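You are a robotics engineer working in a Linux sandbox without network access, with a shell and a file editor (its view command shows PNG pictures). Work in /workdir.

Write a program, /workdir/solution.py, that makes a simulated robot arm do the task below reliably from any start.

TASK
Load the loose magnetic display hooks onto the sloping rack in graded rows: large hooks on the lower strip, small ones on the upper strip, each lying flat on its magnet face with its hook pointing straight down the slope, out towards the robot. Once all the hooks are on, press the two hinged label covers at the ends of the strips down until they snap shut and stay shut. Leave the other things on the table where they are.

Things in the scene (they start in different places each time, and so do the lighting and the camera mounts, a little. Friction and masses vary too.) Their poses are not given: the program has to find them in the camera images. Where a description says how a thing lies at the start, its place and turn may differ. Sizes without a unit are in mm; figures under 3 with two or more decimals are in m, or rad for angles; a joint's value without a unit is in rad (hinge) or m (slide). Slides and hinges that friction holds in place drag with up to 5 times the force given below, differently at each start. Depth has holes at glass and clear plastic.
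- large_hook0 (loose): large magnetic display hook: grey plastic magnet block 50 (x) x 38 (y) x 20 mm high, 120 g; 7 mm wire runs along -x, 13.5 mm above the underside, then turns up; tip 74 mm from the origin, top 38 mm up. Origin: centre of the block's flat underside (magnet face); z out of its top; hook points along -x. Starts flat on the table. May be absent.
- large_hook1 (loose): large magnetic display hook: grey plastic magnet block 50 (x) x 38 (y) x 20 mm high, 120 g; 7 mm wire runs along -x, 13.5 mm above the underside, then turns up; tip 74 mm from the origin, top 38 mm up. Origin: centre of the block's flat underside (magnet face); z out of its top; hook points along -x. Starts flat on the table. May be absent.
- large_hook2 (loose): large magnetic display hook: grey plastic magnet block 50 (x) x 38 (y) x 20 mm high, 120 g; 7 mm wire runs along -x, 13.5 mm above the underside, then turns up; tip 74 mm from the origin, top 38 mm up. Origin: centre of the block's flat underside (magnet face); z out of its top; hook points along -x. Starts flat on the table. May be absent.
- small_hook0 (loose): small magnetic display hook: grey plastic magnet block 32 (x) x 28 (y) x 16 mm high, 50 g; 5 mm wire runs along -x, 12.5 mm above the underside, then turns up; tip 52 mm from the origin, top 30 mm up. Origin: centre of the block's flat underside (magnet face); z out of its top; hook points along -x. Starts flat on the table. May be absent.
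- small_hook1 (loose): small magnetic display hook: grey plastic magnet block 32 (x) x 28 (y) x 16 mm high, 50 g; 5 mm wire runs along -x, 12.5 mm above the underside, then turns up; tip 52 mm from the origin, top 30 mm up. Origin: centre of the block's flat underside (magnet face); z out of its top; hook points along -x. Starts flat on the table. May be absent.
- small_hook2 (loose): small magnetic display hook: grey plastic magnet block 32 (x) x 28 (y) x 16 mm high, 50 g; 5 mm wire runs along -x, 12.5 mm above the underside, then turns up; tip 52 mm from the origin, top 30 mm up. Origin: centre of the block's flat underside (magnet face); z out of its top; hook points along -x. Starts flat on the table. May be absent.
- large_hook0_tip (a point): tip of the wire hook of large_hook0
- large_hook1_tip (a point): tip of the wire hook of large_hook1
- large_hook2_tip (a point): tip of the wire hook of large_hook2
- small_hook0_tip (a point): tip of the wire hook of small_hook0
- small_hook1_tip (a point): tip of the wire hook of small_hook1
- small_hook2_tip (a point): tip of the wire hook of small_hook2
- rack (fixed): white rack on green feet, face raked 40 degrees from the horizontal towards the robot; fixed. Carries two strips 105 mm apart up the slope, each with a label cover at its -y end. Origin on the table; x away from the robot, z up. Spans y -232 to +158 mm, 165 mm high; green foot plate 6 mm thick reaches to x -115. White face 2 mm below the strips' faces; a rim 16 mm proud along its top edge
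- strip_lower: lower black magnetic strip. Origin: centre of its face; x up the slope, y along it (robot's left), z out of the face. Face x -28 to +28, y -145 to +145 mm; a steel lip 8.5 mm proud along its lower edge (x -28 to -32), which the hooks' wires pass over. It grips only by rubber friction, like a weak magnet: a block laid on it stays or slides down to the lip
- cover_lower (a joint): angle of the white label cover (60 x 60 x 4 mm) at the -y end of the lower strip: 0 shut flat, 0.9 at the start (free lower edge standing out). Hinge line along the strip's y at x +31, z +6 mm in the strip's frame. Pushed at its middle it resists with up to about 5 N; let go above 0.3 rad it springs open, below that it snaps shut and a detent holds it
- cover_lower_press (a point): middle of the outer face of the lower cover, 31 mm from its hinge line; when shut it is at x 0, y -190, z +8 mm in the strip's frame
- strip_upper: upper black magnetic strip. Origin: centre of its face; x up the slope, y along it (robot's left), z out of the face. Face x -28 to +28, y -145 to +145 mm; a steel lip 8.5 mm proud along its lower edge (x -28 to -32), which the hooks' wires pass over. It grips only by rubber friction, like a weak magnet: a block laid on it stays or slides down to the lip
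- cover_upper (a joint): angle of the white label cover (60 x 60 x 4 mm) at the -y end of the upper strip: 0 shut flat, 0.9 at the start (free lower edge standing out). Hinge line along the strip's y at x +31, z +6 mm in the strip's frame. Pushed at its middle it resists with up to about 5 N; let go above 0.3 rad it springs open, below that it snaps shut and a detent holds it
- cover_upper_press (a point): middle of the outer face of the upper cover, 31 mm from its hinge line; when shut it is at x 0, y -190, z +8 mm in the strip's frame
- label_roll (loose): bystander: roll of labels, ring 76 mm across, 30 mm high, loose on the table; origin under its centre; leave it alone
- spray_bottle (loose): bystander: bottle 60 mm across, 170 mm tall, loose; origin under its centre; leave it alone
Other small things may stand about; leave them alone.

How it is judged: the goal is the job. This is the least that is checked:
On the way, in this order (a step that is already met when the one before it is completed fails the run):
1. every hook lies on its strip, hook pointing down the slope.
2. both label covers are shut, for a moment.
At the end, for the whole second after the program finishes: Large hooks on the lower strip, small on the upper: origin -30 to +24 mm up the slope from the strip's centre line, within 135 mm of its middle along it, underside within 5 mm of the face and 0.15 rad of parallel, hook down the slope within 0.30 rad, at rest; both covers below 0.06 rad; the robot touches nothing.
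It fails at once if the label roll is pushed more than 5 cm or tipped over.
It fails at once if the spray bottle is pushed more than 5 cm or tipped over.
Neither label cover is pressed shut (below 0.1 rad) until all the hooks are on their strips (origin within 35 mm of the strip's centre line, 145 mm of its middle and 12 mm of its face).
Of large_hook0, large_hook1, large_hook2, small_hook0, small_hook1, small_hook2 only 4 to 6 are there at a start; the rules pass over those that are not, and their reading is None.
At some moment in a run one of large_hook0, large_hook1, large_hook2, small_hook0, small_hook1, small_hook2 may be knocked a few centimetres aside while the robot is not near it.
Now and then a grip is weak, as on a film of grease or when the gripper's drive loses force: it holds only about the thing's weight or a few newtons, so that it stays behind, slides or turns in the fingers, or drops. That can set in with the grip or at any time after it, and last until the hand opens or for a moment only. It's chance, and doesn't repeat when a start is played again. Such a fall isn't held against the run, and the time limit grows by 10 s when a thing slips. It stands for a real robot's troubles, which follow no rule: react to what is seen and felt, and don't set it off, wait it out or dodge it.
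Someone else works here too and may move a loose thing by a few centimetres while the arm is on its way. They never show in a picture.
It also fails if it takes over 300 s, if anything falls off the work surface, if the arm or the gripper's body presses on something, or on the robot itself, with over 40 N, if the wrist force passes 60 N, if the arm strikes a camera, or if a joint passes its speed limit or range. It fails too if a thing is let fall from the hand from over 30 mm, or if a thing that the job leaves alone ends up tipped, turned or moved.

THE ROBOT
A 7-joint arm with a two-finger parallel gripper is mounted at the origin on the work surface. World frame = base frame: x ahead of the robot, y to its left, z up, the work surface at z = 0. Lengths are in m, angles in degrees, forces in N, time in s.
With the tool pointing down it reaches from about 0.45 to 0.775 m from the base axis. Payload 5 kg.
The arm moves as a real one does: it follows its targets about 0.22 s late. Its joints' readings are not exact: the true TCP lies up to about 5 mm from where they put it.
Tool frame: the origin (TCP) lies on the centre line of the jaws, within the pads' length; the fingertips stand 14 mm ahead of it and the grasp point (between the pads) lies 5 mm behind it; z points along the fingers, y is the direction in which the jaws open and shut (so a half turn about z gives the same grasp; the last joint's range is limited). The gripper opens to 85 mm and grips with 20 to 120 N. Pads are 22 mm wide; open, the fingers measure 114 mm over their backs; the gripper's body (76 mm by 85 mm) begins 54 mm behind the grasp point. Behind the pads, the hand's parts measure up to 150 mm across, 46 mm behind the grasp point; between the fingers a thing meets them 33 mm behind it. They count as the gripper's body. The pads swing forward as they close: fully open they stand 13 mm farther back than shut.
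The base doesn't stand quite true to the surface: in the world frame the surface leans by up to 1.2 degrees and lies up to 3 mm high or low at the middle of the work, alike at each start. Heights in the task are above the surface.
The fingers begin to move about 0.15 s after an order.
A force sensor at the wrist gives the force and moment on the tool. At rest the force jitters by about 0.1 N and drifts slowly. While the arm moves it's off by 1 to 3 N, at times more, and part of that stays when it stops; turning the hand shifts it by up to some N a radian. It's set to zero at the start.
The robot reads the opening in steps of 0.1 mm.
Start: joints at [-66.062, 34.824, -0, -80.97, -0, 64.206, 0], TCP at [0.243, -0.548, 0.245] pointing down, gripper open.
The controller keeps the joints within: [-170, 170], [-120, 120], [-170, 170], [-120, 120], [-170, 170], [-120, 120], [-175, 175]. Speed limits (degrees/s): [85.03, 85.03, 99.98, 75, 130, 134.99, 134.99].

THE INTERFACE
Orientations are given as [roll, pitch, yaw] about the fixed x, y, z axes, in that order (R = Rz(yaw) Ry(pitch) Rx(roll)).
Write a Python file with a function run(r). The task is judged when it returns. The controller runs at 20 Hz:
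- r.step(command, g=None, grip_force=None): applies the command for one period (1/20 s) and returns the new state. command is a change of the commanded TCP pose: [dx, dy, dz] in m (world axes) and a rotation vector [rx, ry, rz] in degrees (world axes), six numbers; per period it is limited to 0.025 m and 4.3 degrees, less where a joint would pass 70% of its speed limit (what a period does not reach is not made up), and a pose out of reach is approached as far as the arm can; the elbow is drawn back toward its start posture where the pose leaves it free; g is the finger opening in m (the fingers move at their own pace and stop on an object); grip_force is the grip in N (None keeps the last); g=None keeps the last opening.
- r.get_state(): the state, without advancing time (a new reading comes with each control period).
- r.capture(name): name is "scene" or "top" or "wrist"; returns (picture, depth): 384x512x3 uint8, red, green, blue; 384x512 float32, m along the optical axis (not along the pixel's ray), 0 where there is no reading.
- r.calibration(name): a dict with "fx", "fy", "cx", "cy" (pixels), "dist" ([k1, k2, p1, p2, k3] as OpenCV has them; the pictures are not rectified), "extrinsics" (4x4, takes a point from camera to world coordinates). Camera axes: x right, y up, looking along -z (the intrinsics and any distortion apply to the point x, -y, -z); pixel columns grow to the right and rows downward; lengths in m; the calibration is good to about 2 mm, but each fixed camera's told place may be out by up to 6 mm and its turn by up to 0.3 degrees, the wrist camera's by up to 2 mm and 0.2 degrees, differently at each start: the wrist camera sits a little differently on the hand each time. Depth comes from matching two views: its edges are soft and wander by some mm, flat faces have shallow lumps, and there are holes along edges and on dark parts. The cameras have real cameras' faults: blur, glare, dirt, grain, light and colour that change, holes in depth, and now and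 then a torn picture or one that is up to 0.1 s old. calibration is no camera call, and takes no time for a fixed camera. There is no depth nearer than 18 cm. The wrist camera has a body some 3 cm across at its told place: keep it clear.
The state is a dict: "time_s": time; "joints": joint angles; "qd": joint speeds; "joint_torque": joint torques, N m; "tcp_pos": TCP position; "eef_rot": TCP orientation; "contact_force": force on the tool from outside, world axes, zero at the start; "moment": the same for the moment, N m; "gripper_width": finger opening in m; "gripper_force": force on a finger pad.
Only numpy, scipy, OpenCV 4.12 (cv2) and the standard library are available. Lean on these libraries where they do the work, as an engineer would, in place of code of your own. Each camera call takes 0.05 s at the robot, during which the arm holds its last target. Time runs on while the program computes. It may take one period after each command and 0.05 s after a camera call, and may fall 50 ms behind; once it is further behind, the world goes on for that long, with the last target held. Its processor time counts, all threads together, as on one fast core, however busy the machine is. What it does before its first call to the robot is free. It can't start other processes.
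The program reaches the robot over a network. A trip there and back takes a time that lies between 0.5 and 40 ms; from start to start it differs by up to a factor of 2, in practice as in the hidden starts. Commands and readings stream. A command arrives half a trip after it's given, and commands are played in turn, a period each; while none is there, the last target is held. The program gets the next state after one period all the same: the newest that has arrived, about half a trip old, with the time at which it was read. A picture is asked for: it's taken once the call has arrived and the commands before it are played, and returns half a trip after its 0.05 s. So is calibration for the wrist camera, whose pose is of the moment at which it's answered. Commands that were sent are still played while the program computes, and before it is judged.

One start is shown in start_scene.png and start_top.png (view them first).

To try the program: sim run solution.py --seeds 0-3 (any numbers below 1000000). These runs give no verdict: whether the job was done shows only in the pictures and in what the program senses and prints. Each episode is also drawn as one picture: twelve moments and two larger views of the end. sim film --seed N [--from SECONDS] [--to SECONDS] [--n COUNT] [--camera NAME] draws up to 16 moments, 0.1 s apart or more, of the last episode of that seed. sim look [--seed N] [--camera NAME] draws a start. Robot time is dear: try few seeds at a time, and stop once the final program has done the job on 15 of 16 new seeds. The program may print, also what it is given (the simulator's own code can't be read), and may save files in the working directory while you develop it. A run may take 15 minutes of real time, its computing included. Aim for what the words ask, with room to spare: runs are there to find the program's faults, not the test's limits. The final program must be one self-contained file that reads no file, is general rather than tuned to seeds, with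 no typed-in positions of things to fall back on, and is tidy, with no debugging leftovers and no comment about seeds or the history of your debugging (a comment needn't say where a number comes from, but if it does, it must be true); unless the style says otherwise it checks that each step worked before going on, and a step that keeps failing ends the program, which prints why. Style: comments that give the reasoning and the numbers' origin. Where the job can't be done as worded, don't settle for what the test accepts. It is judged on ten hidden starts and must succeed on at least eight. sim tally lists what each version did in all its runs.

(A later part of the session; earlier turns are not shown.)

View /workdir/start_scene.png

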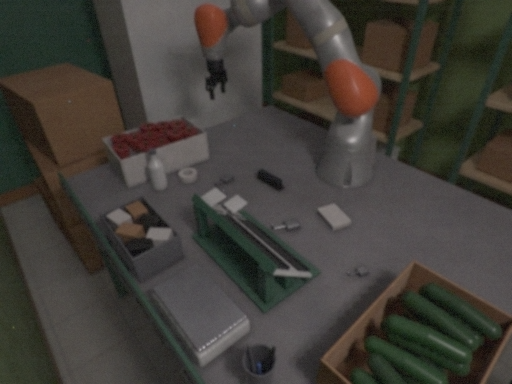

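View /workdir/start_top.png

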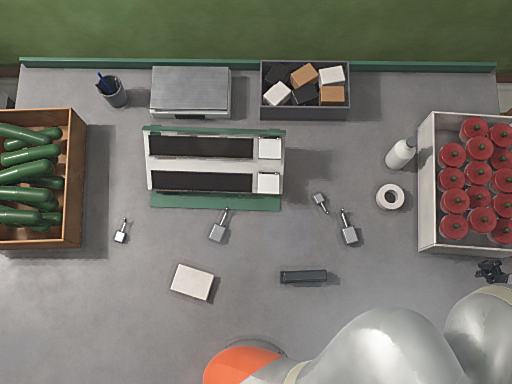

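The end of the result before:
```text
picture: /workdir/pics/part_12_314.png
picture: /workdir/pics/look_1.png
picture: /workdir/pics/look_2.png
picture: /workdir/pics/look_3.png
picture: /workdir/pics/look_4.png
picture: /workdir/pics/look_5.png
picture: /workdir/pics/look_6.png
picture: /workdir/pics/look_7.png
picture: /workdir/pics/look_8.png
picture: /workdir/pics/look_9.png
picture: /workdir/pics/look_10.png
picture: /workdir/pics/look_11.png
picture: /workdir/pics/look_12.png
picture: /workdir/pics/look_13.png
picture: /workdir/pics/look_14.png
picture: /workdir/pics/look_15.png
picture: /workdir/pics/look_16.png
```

```bash
cd /workdir && python3 -c "
import cv2,numpy as np
t=[]
for i in range(16):
    im=cv2.imread(f'pics/look_{i+1}.png'); h,w=im.shape[:2]
    im=im[int(h*.22):int(h*.9),int(w*.12):int(w*.92)]
    im=cv2.resize(im,(640,408),interpolation=cv2.INTER_CUBIC)
    cv2.putText(im,str(300+i),(10,25),0,0.8,(0,255,255),2); t.append(im)
print(h,w)
t+= [t[0]*0]*2
cv2.imwrite('st0.png',np.vstack([np.hstack(t[i:i+3]) for i in (0,3,6)]))
cv2.imwrite('st1.png',np.vstack([np.hstack(t[i:i+3]) for i in (9,12,15)]))
"
```

View /workdir/pics/part_12_314.png

View /workdir/st0.png

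View /workdir/st1.png

```text
384 512
```

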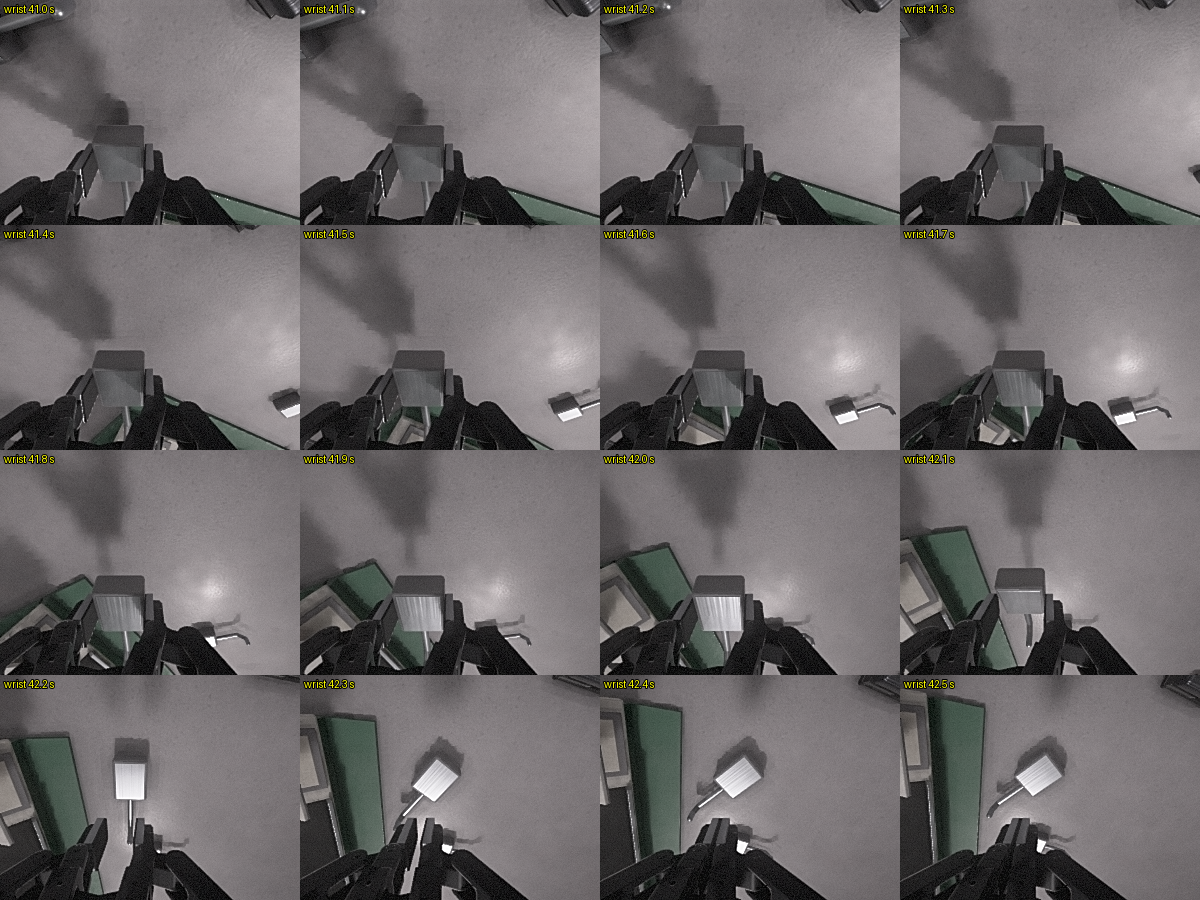

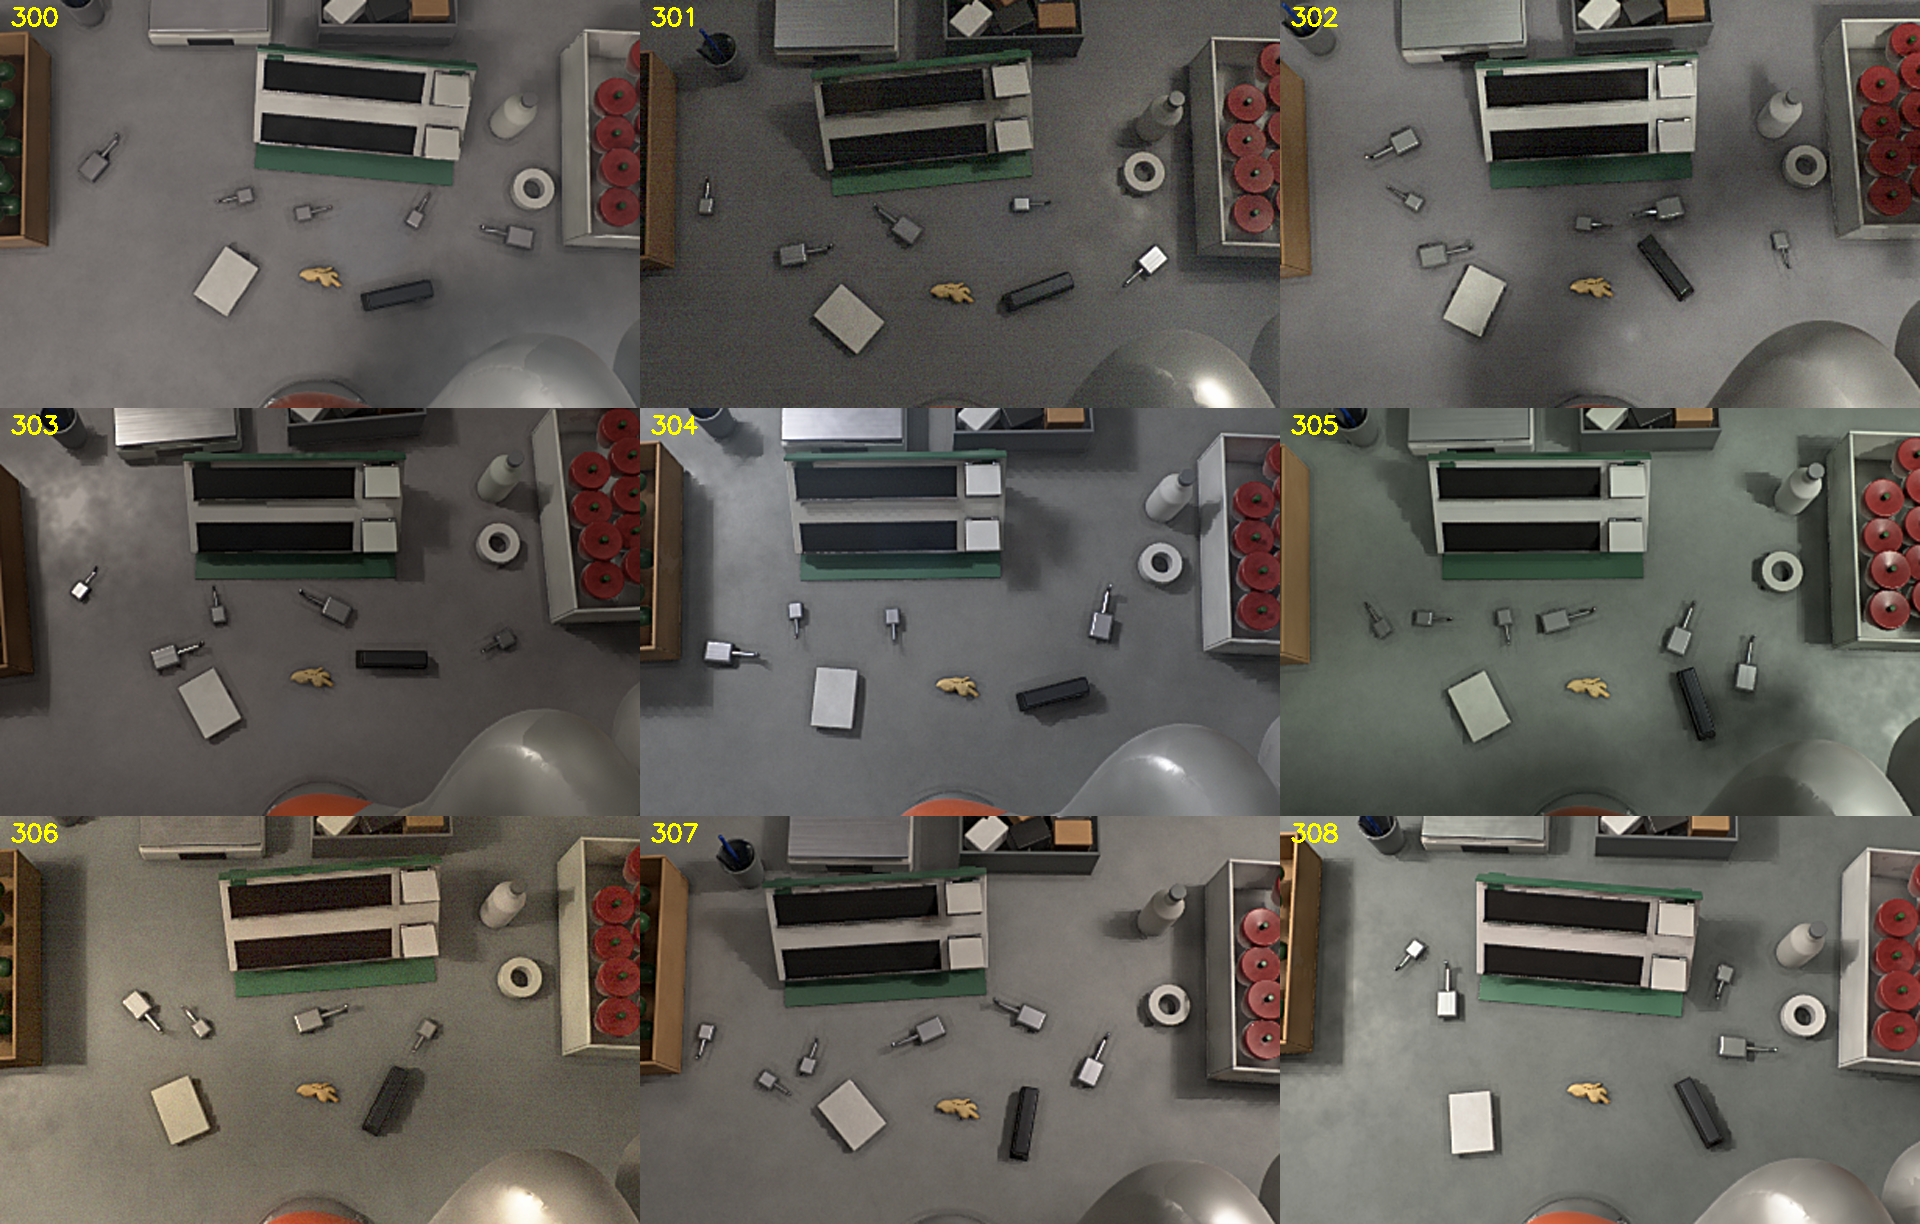

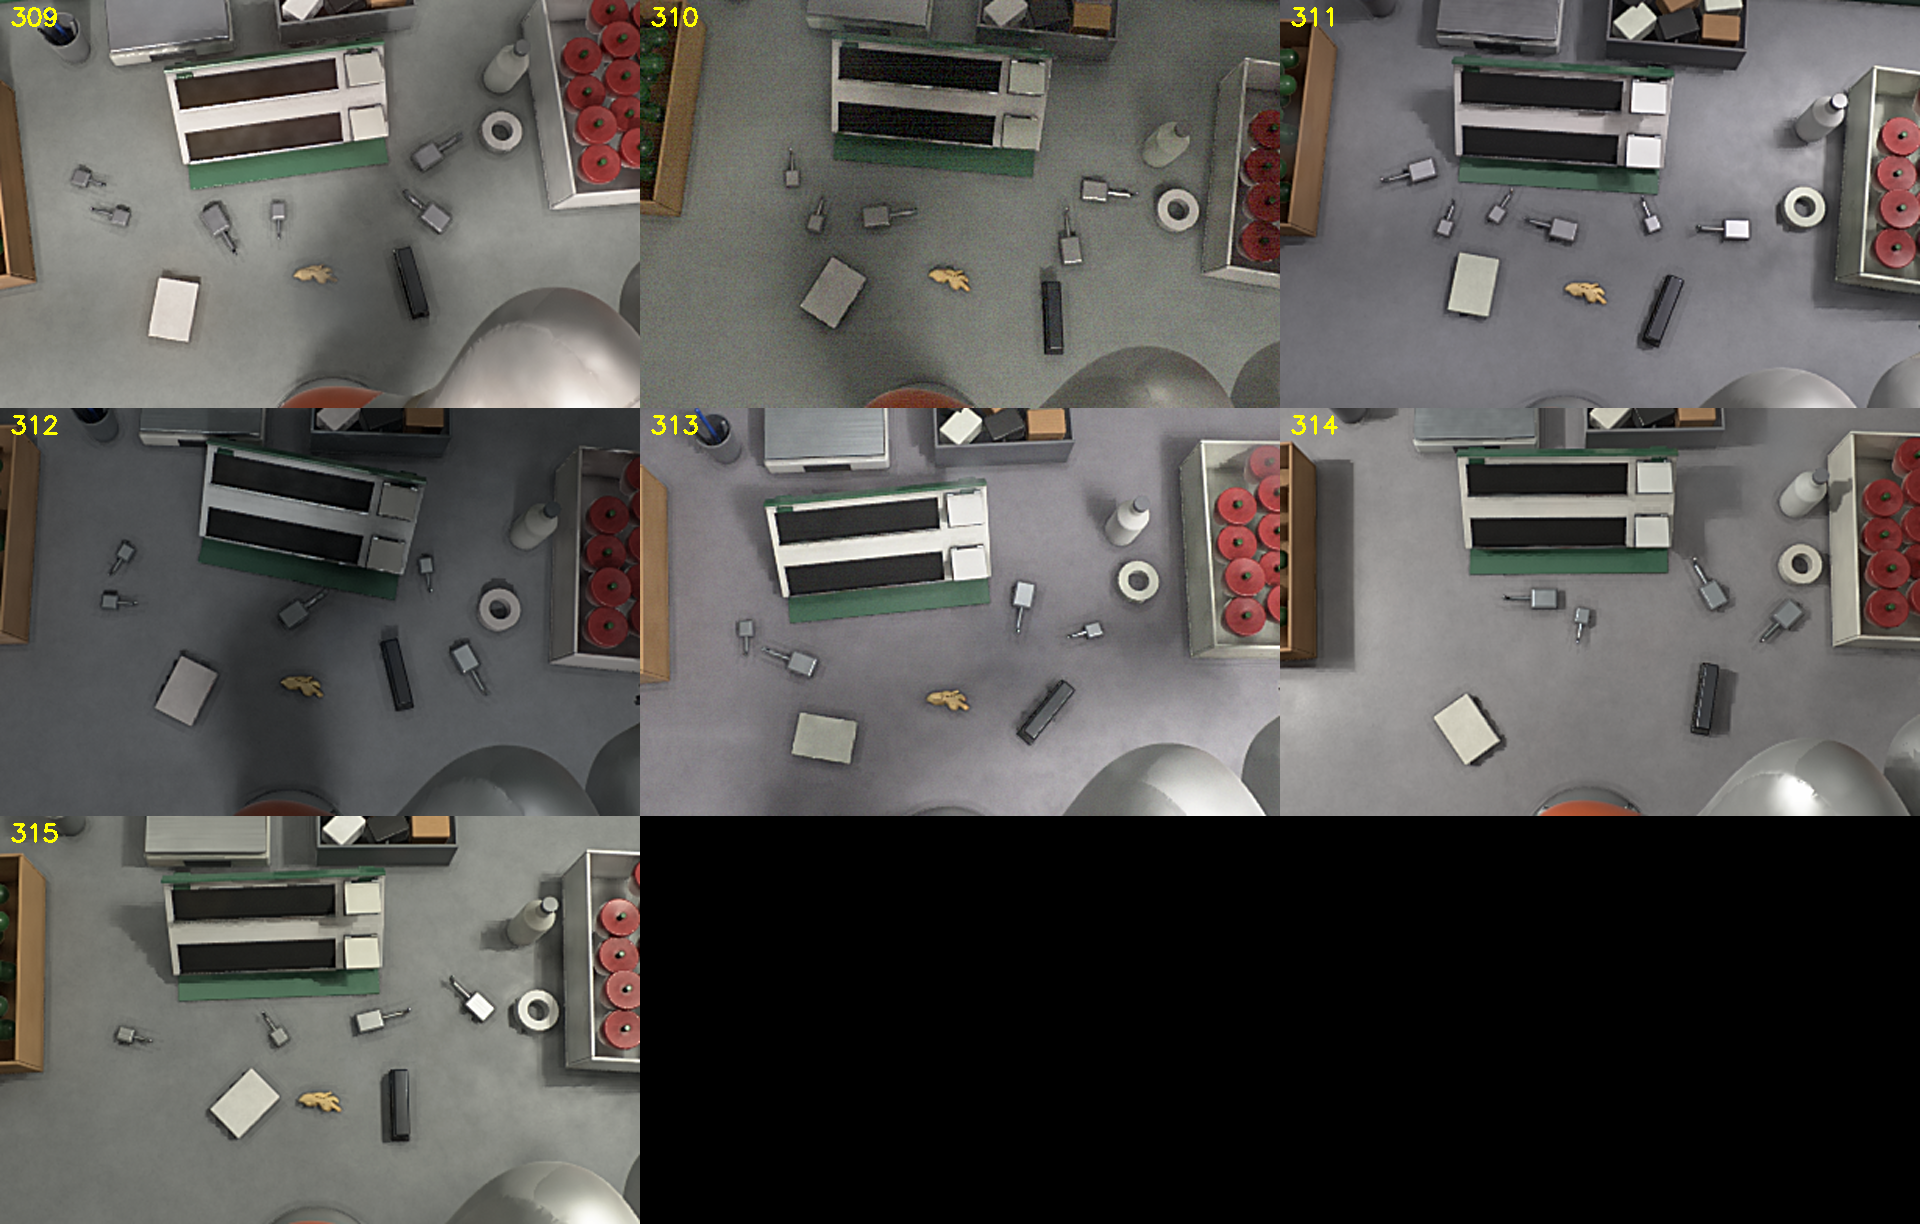

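```bash
cd /workdir && grep -l "seed 202" /tmp/bash_jobs.$UID/*/stdout | xargs ls -t | head -3 | while read f; do echo == $f; cat $f | cut -c1-200 | head -50; done
```

```text
== st1.png
�PNG

   IHDR  �  �   r#O    IDATxd�[�e�y����sε���������D7�8�HI��H�HQ [rB��*��]|��Xe�Rd�ЁI�$��dW�j�֚s��}o�ZUEQ�����K�N"\:� )B�� $+�m�æ���`i�eȅ����6'��)%3��Z��<13�x��� HX��
Ix�$ I813<G$��@�(�"$��@� D���I���$ <d4 �@��HR��$�� �� ����xN�Q��NI�R�!=y����I�x��G���?}�����'O�m7Ӵsɉ�%K)�I $H	�H3��.	@D��B! $͌$3s�e^zwI$�p�V������^{p�-�{�����o|
� )'fV�2MS�~wx���-��ֽ���{��bS�xp����Ӕ��ճϾ��{��i0���X`ﾴ����K�����R{��{���������4#a�x:GNcF��ޗ��/|�K��ś�|us- 3�9��̌���%3�fFb��H $�GHfL�p"�8�
��É���@ � I$�  � ��$NH�GI � BD@���� ��"(A � 	 ����E��B��������m6����@�Aڽ{��x��7�|��ɓ�����GO@m�)猕(������V��Db+��#BNH��$��f�Z+CN)����0r�L���wߟ>�h�Z��,̜���C8"�.�
�h����B	�S`@�PS�ӓk3��
�*1������Ֆtn��I�QR�jgW0E�&k
�:���w1+����^a�,Y�{��ݺ}��;�F�y
� ��Rn�8��1����uI%�<T/C�c݆�s!AH�Sln;�6mJv�#P�.�ڐ��r�E��hdK�R`qT!,�F�dLX�T*�y)�	���̔2Rd����٬$�'![����Yh�0�U�a,��t!k-�.9I�!Z�m��9�M*C��%3��Q�'�]����a3 �R�e��?������zyS��=�
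	�I$H"	 " �I$!�H�X�9@!@ "���@� �&)"��*��HڊĊ�J�����������۴>�O����������?dʖ�N�,Y�)%�
���{��}��̽�@@�h@D� $� �H
 I!�D��y�⭷�|������ɟ���E^��JI��|X�(l6��ˋ�ˋ�v"(�= � � 	 �����Zm!&K��i��G�w���l�sJ�r��Үo��yQ����_�M�a��`�;�o>����W�^n	���!AX	@P I ��	� �)%�����P�}�l�������7�
��ٶӾ�O�>�-L�����;���{�}��lzvu��&)�Lb�I��� `fɒ�Db%a����HJ�S6���������?�7����?�����o~wϦa��_���׾��ݾ{�; ��h�3�(���@��W`ER' "B+ $fT�= �+���A d�  )	 (@H4c*ie$� �$<'x���B
uw9�3w��(��aY�"v�C�mJ��p�[�fL%��W-Km�I��yY`4� I�R2#Ca�h�#- ���� �FR�%�Q$! ���4&��H� (A� ��DlE�@�$��B���?�	�W�l)3!B�RN��ь�� �y�``6˖V���T�F�"<��  �9�f4� p(Nܣ�6/K]���
IB	\�#�$����0��������}�?}���^@�n�K�����O�{����RҼ?<{ze��q$MPD�H8"� �XI���
Ɍg�۔�2��1��y�;(���<��`���[o~��4���ޭ��o?x���ֺ4�=�C�A@�<�=j�Km��y�K�K���j��!@��=����"?�v�䘓�ږ_�����/.���� ��	 �  i�� (�!� ����$
��"A(J�$'� 	� H$  ��8��w��"�IX��H4 E�V8DA �� G��B�$�B@:h����=$�m7g��d��D���֣G�}�3o�?��_<~�q�m����!�)���� G� ������pDH�/PHW �����璍t�Z[H�Ɯ䎫�������N�Hҁ��.�BX�KfVr� �d
ʀ����e��e7��^�s�n����]|ܦ��ZƸE��V��p�����bn��qP�<P�%�`Ib�3�Y��Ji3n$���נ���2��9O����{g�Ԁ��"G�T��b��r����q�n-�,���iڎe*�Ҁ������ �3� &EP`�)�<���*K�R9Ů~�גjhX e�),�õ��<Svy�s��؆9ED��RE
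�������:T$u?�����zk��)Jrt�9�.n]ܹuw9���on>@�<]@�/�/�������ݷ�x��Gw>�qy���X�^�99&Ǣk�a�!�Lԣu���(�L@@��iJ%��ʳ�w?��ݿ��o~ﯾ��Ƴ��O�Y)��̢����&M��}?���ZzZ�E�l(�F0����S���cXfe>x�^RE�%�1�q��nWK�
�\�ռ.90���ٛ�,&p��4��>b�<�����y�6%e+)e�U	�K�s�»EϰH��`�ֆFhl�2lS/fI�17&I����=�<DI����G$ J"if$���
�H� � !$�$�8!%$DD��{�@H�@D("$E�@�"$��$ Q �(a%�( ����@@Dxk��ֺ�#$@xD8 �H"aG�����d�N ��h��h+� ��L9�Rr��AA�,�l$H��AI�V�
A���������̂xdđ (VI��֚B�X=|����fyY�� i�~ � �x�I �H�		:�N��N � \q� fF3$
�@ ��VxN ���	\��I�"I!)@O̸�APRD ���h$���A !)B�����G�y�Ø?��O������o}�?�ØR&(9�tb)))B~�ݻ�w�eY�2w	�V8�Q@^��PH��8q�V������ۯ�������W}��p8,K )�T�������l�a(�ExDH ��$��=Z�m���
 A�
 ��V4`' �{w���Ϯ�W����|}�����l��(��>���^���_�������;�<?�^]]��CJ�H��2$a H�%Kf���:
 ���+K�l���/������?�?����?���i��_��_��/���B�IF�$h�#��f$ �%��$
 @B�� FJ�B$�� � � �T�N�H@��+	' � (���R��"|9�2�d& �C�@� ��ei�
���G��#Z�޽�<�Cw��C� ��Б��V{�$���#B
����{�
\����ĕ��
� O IK 	� ���' � �X 	�XIX��V����: $!�,My�Rɖ(*4�aF�RI9�D2B)eK	 	��[HB mE	!�$�H$�#	 iXI�<�ֺ��RkDH�J����
��
+W $H�b!�)'�d���VL)�2l�69%��D�' ͸���goz��������"A<�	q$�D	�/��4�
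 i�A B�B�_DĊ$���#��  �O$�/���# �B� �XQ �8���%�H�
+3�$���	q£���ԏ>|�����{��Wn��'?���;��0䜓����	II<��SN�����>�e�[k� ��H�P
��>�Kk��(��R�{��p8ܾu����|p��Y�𣏿�����?��ҁ�?��o���{��?��%�q���Cm���)@if0�J�	���JG HZ�iJN������������������j�o�����g?}���۳����,�b��i"� �p"ሤ$�*"h����\�������Z#�{w��2#!��#�v�\l
�9 ���׳��f����^��W2�)�~c�_)��3�J�\ͦġ,��ˎe׳!_���>��I��Z���hf���Jn)y��7���_�Oonn����/���7����^�c�ƫn5ٰ�ެ-=Y�|@����]�1N���g,1��"�C��Pl�Iؔ	oުC��O�f�٣.��)��Z����j��,����Y?�=�4�
QgS:?����X�X���2L��:�i�nz<mG��yvm��a�R��8[�E��v�Uѕ"���-xv�9?�3g)\�#��s����7i4"G���Vh�{p�<Ќ8OJ�d��=n�.��b�T\���yߞ���Ldm�ػk��dc���&��iT(�f�ԇ	%����$��lYƂfLĨ�*�����ݳl�)��A�4�)�ӚH
G$:@� � ���޻�"	 t@����IH�$@���J � @xNXI!A ��,R����Zm�=�#BR i4fL)qe����,ي����D3KLFRRx�d9��sJ6�Ƙؚ    IDAT��"B@2�9'K� � q$�B
 �������n��se H��pW� ��Zp~�y����{��Tk� W ���H�@���K$͌�����^ �Xy  WF��# $�$PhE#� �q�# 3��@�	�8��s H�ь�  ��D�G��V�# ������_{������S��t�����η���'O�n�g)nf)�l@�{D�I
I$�RJF�	!��v������z�����þv� �1%Ʃ�On�K[����ʯ��������>{����ͮ���Ѱ"�2� ��� mEs���#�	i$�ĊLɦiڞO�����������o���|�s<�^��|�W�K.��$CR�	I $�`' 
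�(�G@ D� ��qD@w'�S���Vx�� I�" I��@�J I @b%)��BHAwI��R
@)B�����] 	�Q����q��1"��BH��h�������a>���[�sj�/u����?�[tI���sN)Y���"�� 	 E� $�)%� IP8�xd��`ƕ$H4Ñ�����rJC.�H$ڪ��-�E�,0�YJf$%�'f� �
"̌  �  @��#�3#!	 ��	t�yY�y������B�R@ @N��� 	G!�)%A�;!�R�C9[m�9g3� 	 w�Ҍ+��>���=�uq�Z�pI|�H�%I H��9	 �^�xd A �� N"�I� ��o�� x@V�s��"$`(V�  $ ��KV�K��$<'aE��"�
� 0����
�p�#�� �B��H�B!\z� � $Eh��#$H A
�(BRH��B�P(�@��X��B�B����q=�c,1���-��Ν�_��/�W�����~��?{����z]JI9x#	. H H!� H E�$ q�@@_�I3�Խ��D�d������//W��0-�  0�� @2Y*9Ghn=��+H$�lE��9%�������ۛ7��;��D��! B��j��
�E�B�9�Rs^��V{�W�ȵ#斀������=�t�!O��5�W��=q6H6�� S�L��Q���J��#uK�6�sB��#1��9#k�� �y�@$c�Ż���D�JJ��r��Jͥ�#R��k�����m��&����uZ���_z$�xaA3� D   �B�I� 	FJ��E����`�
	@�f43f�,�$A;Hf$A#iL�͌F�)�Z�YJ�t���b�B0���͌$@�F�� R, i������v�u�$A��H
== st0.png
�PNG

   IHDR  �  �   r#O    IDATxT��m�u��Yk�{���w�.&b�ɈR$��UmW�k�1N*I�̇T)U*�,:�dŲs a$ w���眽�w�'�\д������# ���$�! A�R	F�'$h� �&����D8��*�
��A��HP��p"���T�$J"�f��ȭ�|����?�����\�u�=0�w���T��'q�U ˼���*	��뺬k���ͷ��ͯg�����O.���[���vs����7��4,�RDl6����vQ�T�p�AH8"	@@�"D`�J	�0�8*��T 2�Uf4�ȝ#�_nߺ}�֭��* ! "	'pB I ~�
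a$A �3	 :2�H#�m�܍����\�a�e6�W_y�����ѿx���奙��ȍv�4� h'<2�anH�� w73��Ϩ�f�fn4�D�����h$���H���9tTP	 A�qRU�pD� ��* �D4�TI� �H#q"A ��@Ҍ@�H�����%~	�%I�4� @�TP��$(	:�	q"
WO��_�\_]�~7�sx�^-�-*\l6�y��2�ӏ?���uH/�����Ž�|wI�a�����o}���ڣG�_]?}�������n׫�ӭT�r�9�^h>���Fd�E��l��T�G-�uG�v>��g��z�d�kLgS�?1��^}�ol.��W�Lb�4D��5�}���R�4�e<))3Gv��,�H8ecP�!e�5�

�=����>�HUʆ6�fZ]�I��E[IXk�@���*�=՘�0��,7�<7�gUF�����
�{����#<��Dc2�J��Jby�J0'��( )(��Hgon�XWUэR�w3�O����`k3R��2Y4��dBKe/8��,��+%$#�ľ�>s���uɞp�i��!����>|,զM���X�?��W��W���Y�z5�Х4swCq$437�TC&�� -�YDb$�a~4�Z���V�\K�� %�arX ��T�
c#B��� #��ZQ�0#���@�D���d��\�<���������q(	"	$+G�ˡg�|s��k�~巾ryu�ӟ�����n��������j���o �෿�?���ݏ~�n�}.+�k�
6���0�T�0@��PXs�����ys����w���?�����O�w@-�n���������S_k���|�^\���,H��RkM\ͳ��R7f���=oV�F���'��e�(-0����������ӫ���n�k���ٽ|�������_{������P0?2U"G�DAY=)'�p9*s����k��n��S��l�|r���
.T\��wn϶�U�ʬ$`���m��X@�T�aGU(Y���ջ*`�Ü0�唱�XV���F�H�A""��4bSiY��yM.6R�愩� 2ƂJZ����Rx4��00֢dnE��ABvdϪ,����%�t9 ( I�T� @iTA*4�FI@����J� �	%� U� 	$H)!K��%��n枥�nyu��>
R���狋��f�T�H�I	G$�H��$N$ "�#����`Ue���12���۷..���qD$%"Bx�_ ��@� �3ĉ�x 	G@����%��IQ��� ~� 	 A a��8"��$@8 	'���D��[L�����>�n��gg�u��\�vKeMSLS�
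 I	�H�  I�N #A@�A�đ�  �� $$�Ƞf���
h�Q	H!�T%3Ҩ_�IÉ�g H� H�H�H*H
�qDH� 	�  )(S$@V�$H 	��H	�  � q"A If4�J�HI(���`m�(��4���Q�Hc9uH�{�LPi��HTB"]��Kd�X��
-&�	��@��p���Z:@��nTyv�0H�ʨ�Q@��N��2AXC�.��}2��a���A>��N����|�jeijfAJ=�>R�1�M�YT���k����N7�J	�nk�����6���u_9(���⤄��� �`�4�K.K�����_����`ڜ��ZKP�R\$Q�t:	�d��B!������6��
�C��+-f��w�Vc���|"��f��&���#ǚK��ɤ��r��}���~������[oh�ɣ�����g�w���'�|z}s��Vl�E�Xh60�.ΰ�E~�lS��H��<�����w�n<7�>���aXeֆa���a�t�d\^�o�����MFO����G6Ǯ/}��~��[�w��ys���W���/3oj�9�s����{C�z
�7��Jn0g����
�RWH)�܎�%�'_\^]�\���1J	����7�e?���ۯ���_��n���g�x���p~k�z�t��>�����w��7�����?��?��w�1��rX�ke/ذ62MJU	�
eD3�Brq��i;[󇏟��'������'���w?~|����{�b�ٞ�ۋ�G+�h-��0E!GT���6.YHz:%YU$Y���3ؤ��d-S���������Ǐ.ov�s������{o������՗�Z�n���.�hPH�hn�+G��@��F3�Jd��Ck�;=`�D*�۰�W��~��o>|���Nc�4m�������k��
G<@H� ∐T*�#Ad)�$� ���Ȭ>��?���_�ܬ��2F/���ü�;% A� �d#�s??�l�x����G�F~�����W_|�r&=||uu%ĉDr���v���:��5� 	�$��l6�n��n6�U�hf �%B@#AI���x$A	AU	G�R�������f���:??�T� 	II���� 
��GF�$�%�@鄀@	��x�x�4# #�l3��}��G?�j�*G���߿_��>~��O,�it3����#�fF vB����шg�4�I#�#�Ȍ�A dG�FJ�!AQ �
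��I%Ɍ�	(%$�xF � 	G$#B�N�$ � <r��J$a$AR%4
R	GP D'��TR�x��:I3�đP* ��@@A � q"��� �)��pDԑ����  (A ��8��  $U�p�# n43 R	�(�$<�އ�A,�B�j�^Dj�bv9��p�~8��Du,&�V�R>� ��(bYv
n��U���<��y�h��z��hn0��Om��֜ɑ�B-�7�L�p��}v��YWpII@�8o&)�}���t��u�rksL#��4y1��=-�����zk��T.�Sb��Y�6O͂%���ͣPk�E#"�
�u�:T��W���憩�Բ3u�VPY"��f�{�嗾�oO�g���R�-�І�S�4���\�1���Tr2Cac�2��<���]�܀��٭��8T�L�Nʲ54cv�ޅ�f�M�S-���(L�)ܫ���rLls����k�z� ��%���(�h���r���Ҋ�����ս�ұփ9g�f�W�:T�}���$C����:,�(F�rǼ
� �Kr۞m�����'Ե�r8�Rq�zLD�~XI��G3��j9l��0��9�/�P���f9���V[wi3c&;{!A76;��s� ��,`�_�a�̍���}���{79�@WV��P#M�|�"�r���T1lk�e�v,���b�VK�>�������&o�z/O�h�ƕ�&°�%�������Sl-c�JF'�֩F�Ԧ�#���
�QT��,�,�$
��.H�f���TD4�A��	��u�=�|����<����m��G}t������;��u���P0%�̜0)�Lf�*�����RfA� R�m��PU���R*:�E��r$)#i�	B_�f��T"F��nBJi4�6ѧ0LS�1Ys��Y�"�Ɖ�B
JGp2@e_�1��W'�T����Ҁ�DҀ*dycL�\Kæ ���0���`�����.�����^x��O��w�<y���"��t�4GL�}�<��2
fb &J*V!�UF�b�%�h�k?<�����u�c=��g�� |e@���Ͳ��s��W|�����O�������-ͳ׺_�������ue������?���{���קy�:\��a�\\m΂	�(��2�e�F@�j�1s�6�S��������������/������W̛��ͼ��ڴ�	�T�:�FrMp=������5�
F�*��1�Ufa(Ԩ<J���n5��֪�T44�3	H��������W�Пg���Ͻ7"2##�t:���J�#4��j���L!���
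���-$������N;��!2"c���s�~ߵ΍��A����zf�-Z�+���ƩMӨ����j���?�%H�	 
� �pBJ�NH��4w 	oi tR�*'4�A�� A�U%9i� �$�� H�2Z�eVIa.ó����~�ɧ�>����U	�)<�H��T'+p�r�������S4�������7^|��1���ӫ�뭯f8�����ZHu8Tj�E��*���i�}��n�C鹒@�h D H�$ A� � `R H��R)��*U&�
� @�D���$�� ������k x*� $@$�� @	� �9�s� ��Nx�F��	���7$� N�� ��A�@ 	�N�pBD��O��>�����zjvv��k�����fV�����)�h-�DD�X�y�f'QU h$�I� �*I  @�'U�6F�>�i���TH�$
HB $H$A
�$$NHTU �$RfFHH�JU%�xN���L�H;�A�D$����T� I���H4�H�@�R��4��(�
�ш_ J�$ 4P	�  �J� B$� J'�ρ��� I�p#�*�� UI��v�$X��F��p����&��ܬ
�R&�0��)�R�GXO�c�Q�'��R�-Y�J�Jt�هu�Z��g�����n�q�@��A��F&�VkO����4�1�<@�z�V�4_�&�4��k�#zּXL�B�9;��n��@T���ə��u���"W��Zɔ5�[7�����\��M�5t\����
������#�}=��b�L���<�=7�&	��t�:f���ʛ�������c �Z{��x���̠<óg��6���Fz���Vm	o�ܪ��DX�i�9j��@Zp��lrm%�gm�k�ު�dҺ� P�	��j�nP��L��Ի�̍�~\����r�L�!cq���oS?H(�ẍ����2�ϔ��!'�E�19Ux��Ɔ���i�y�mŶ�
���(̱ �8�õ<���(sңXUDW)�,�$�1�Y��c� *�b�4�%T��Q�@����k�6�5h�Z4�:^�1�s�Ws2[_[��1k��s��c3�a�&�Â�f��8�� sp��08z�pXh�
'Ԑ4���0:5l.YT��Ac�4`�,��fL��,�eH�̉f�}=nuX�h˼����&�M�ࡣ�2{��>����N���bd&�"af`�pyYu������̢���A֫d�Cc� �m����UGw��m�{;�atR�����5P؀]4��L��E���������u��;���_>�p��g���SҨ)���v�,g�yid�
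�8��K3���ܛ;� 
P���T �{Y�UDz��P�F���(fw�#�9�63�	�t� Tf�Lvg���9E����W�O�<{Z��,��s���ǿ�s�ַ�;�S_����(�dtF r�z�I�½I5FW�9MD�Tp���e.�����c�� �(7�ͪ T9dƩƒ*K	��)T5*�&��F�;��ʹ�A(�����%�a�ffd��25���D��d
�W&��`R�^TN^�U�2CQ	�d� -X��L��|�T�A[�S[3�E�	(�pC`C�=)"�tJ�j$��S�-K*��*A	��J�*���`D&� ��P%Q*����.��9�U��hYȗY��A�%"fC���J���X�\1��U^�4��+�nr�R_G[l��6e<����zpݶ� 3s����7���2k��
#�M�����-Jյm�sT�ќ�m6x�	G:��z+�֯�h��b!*s��,��H�A&����$Р� _�H qB$�tHH�  ���N A��h:)��`I�HPUI�	A(��UEc���R5�[wn��ᣧ?�蓏?y��_����Y-��G47H9RU �z��R��b~����~�o����p|��ɣ�OGP�
 @��J����D"PPI*�U�*� ��CR���8��%�$H� ��` A� � �8�D�	��O��� H�n�8� !  H�			7tA � �� � �"x�7@�	�`F�H�� � ��pC_�n(�ԍ@��>����p��O���y����n����>sT������{{.%�-n,�I3sNh
�$� I�
 A�pR�F3[�v��?~�����;)U����N^���=����0��H�	O@;q�f~b �N�v"��� `0���@� � H� P  >Ќ ���(��Q !� %H"nH	(�f@U@$�8! =�� eIhf@�@*H"q�ĉ@��$�	� 	�褹Ӡ*�f 	� %U�		*����*�H�p
== pics
cat: pics: Is a directory
```

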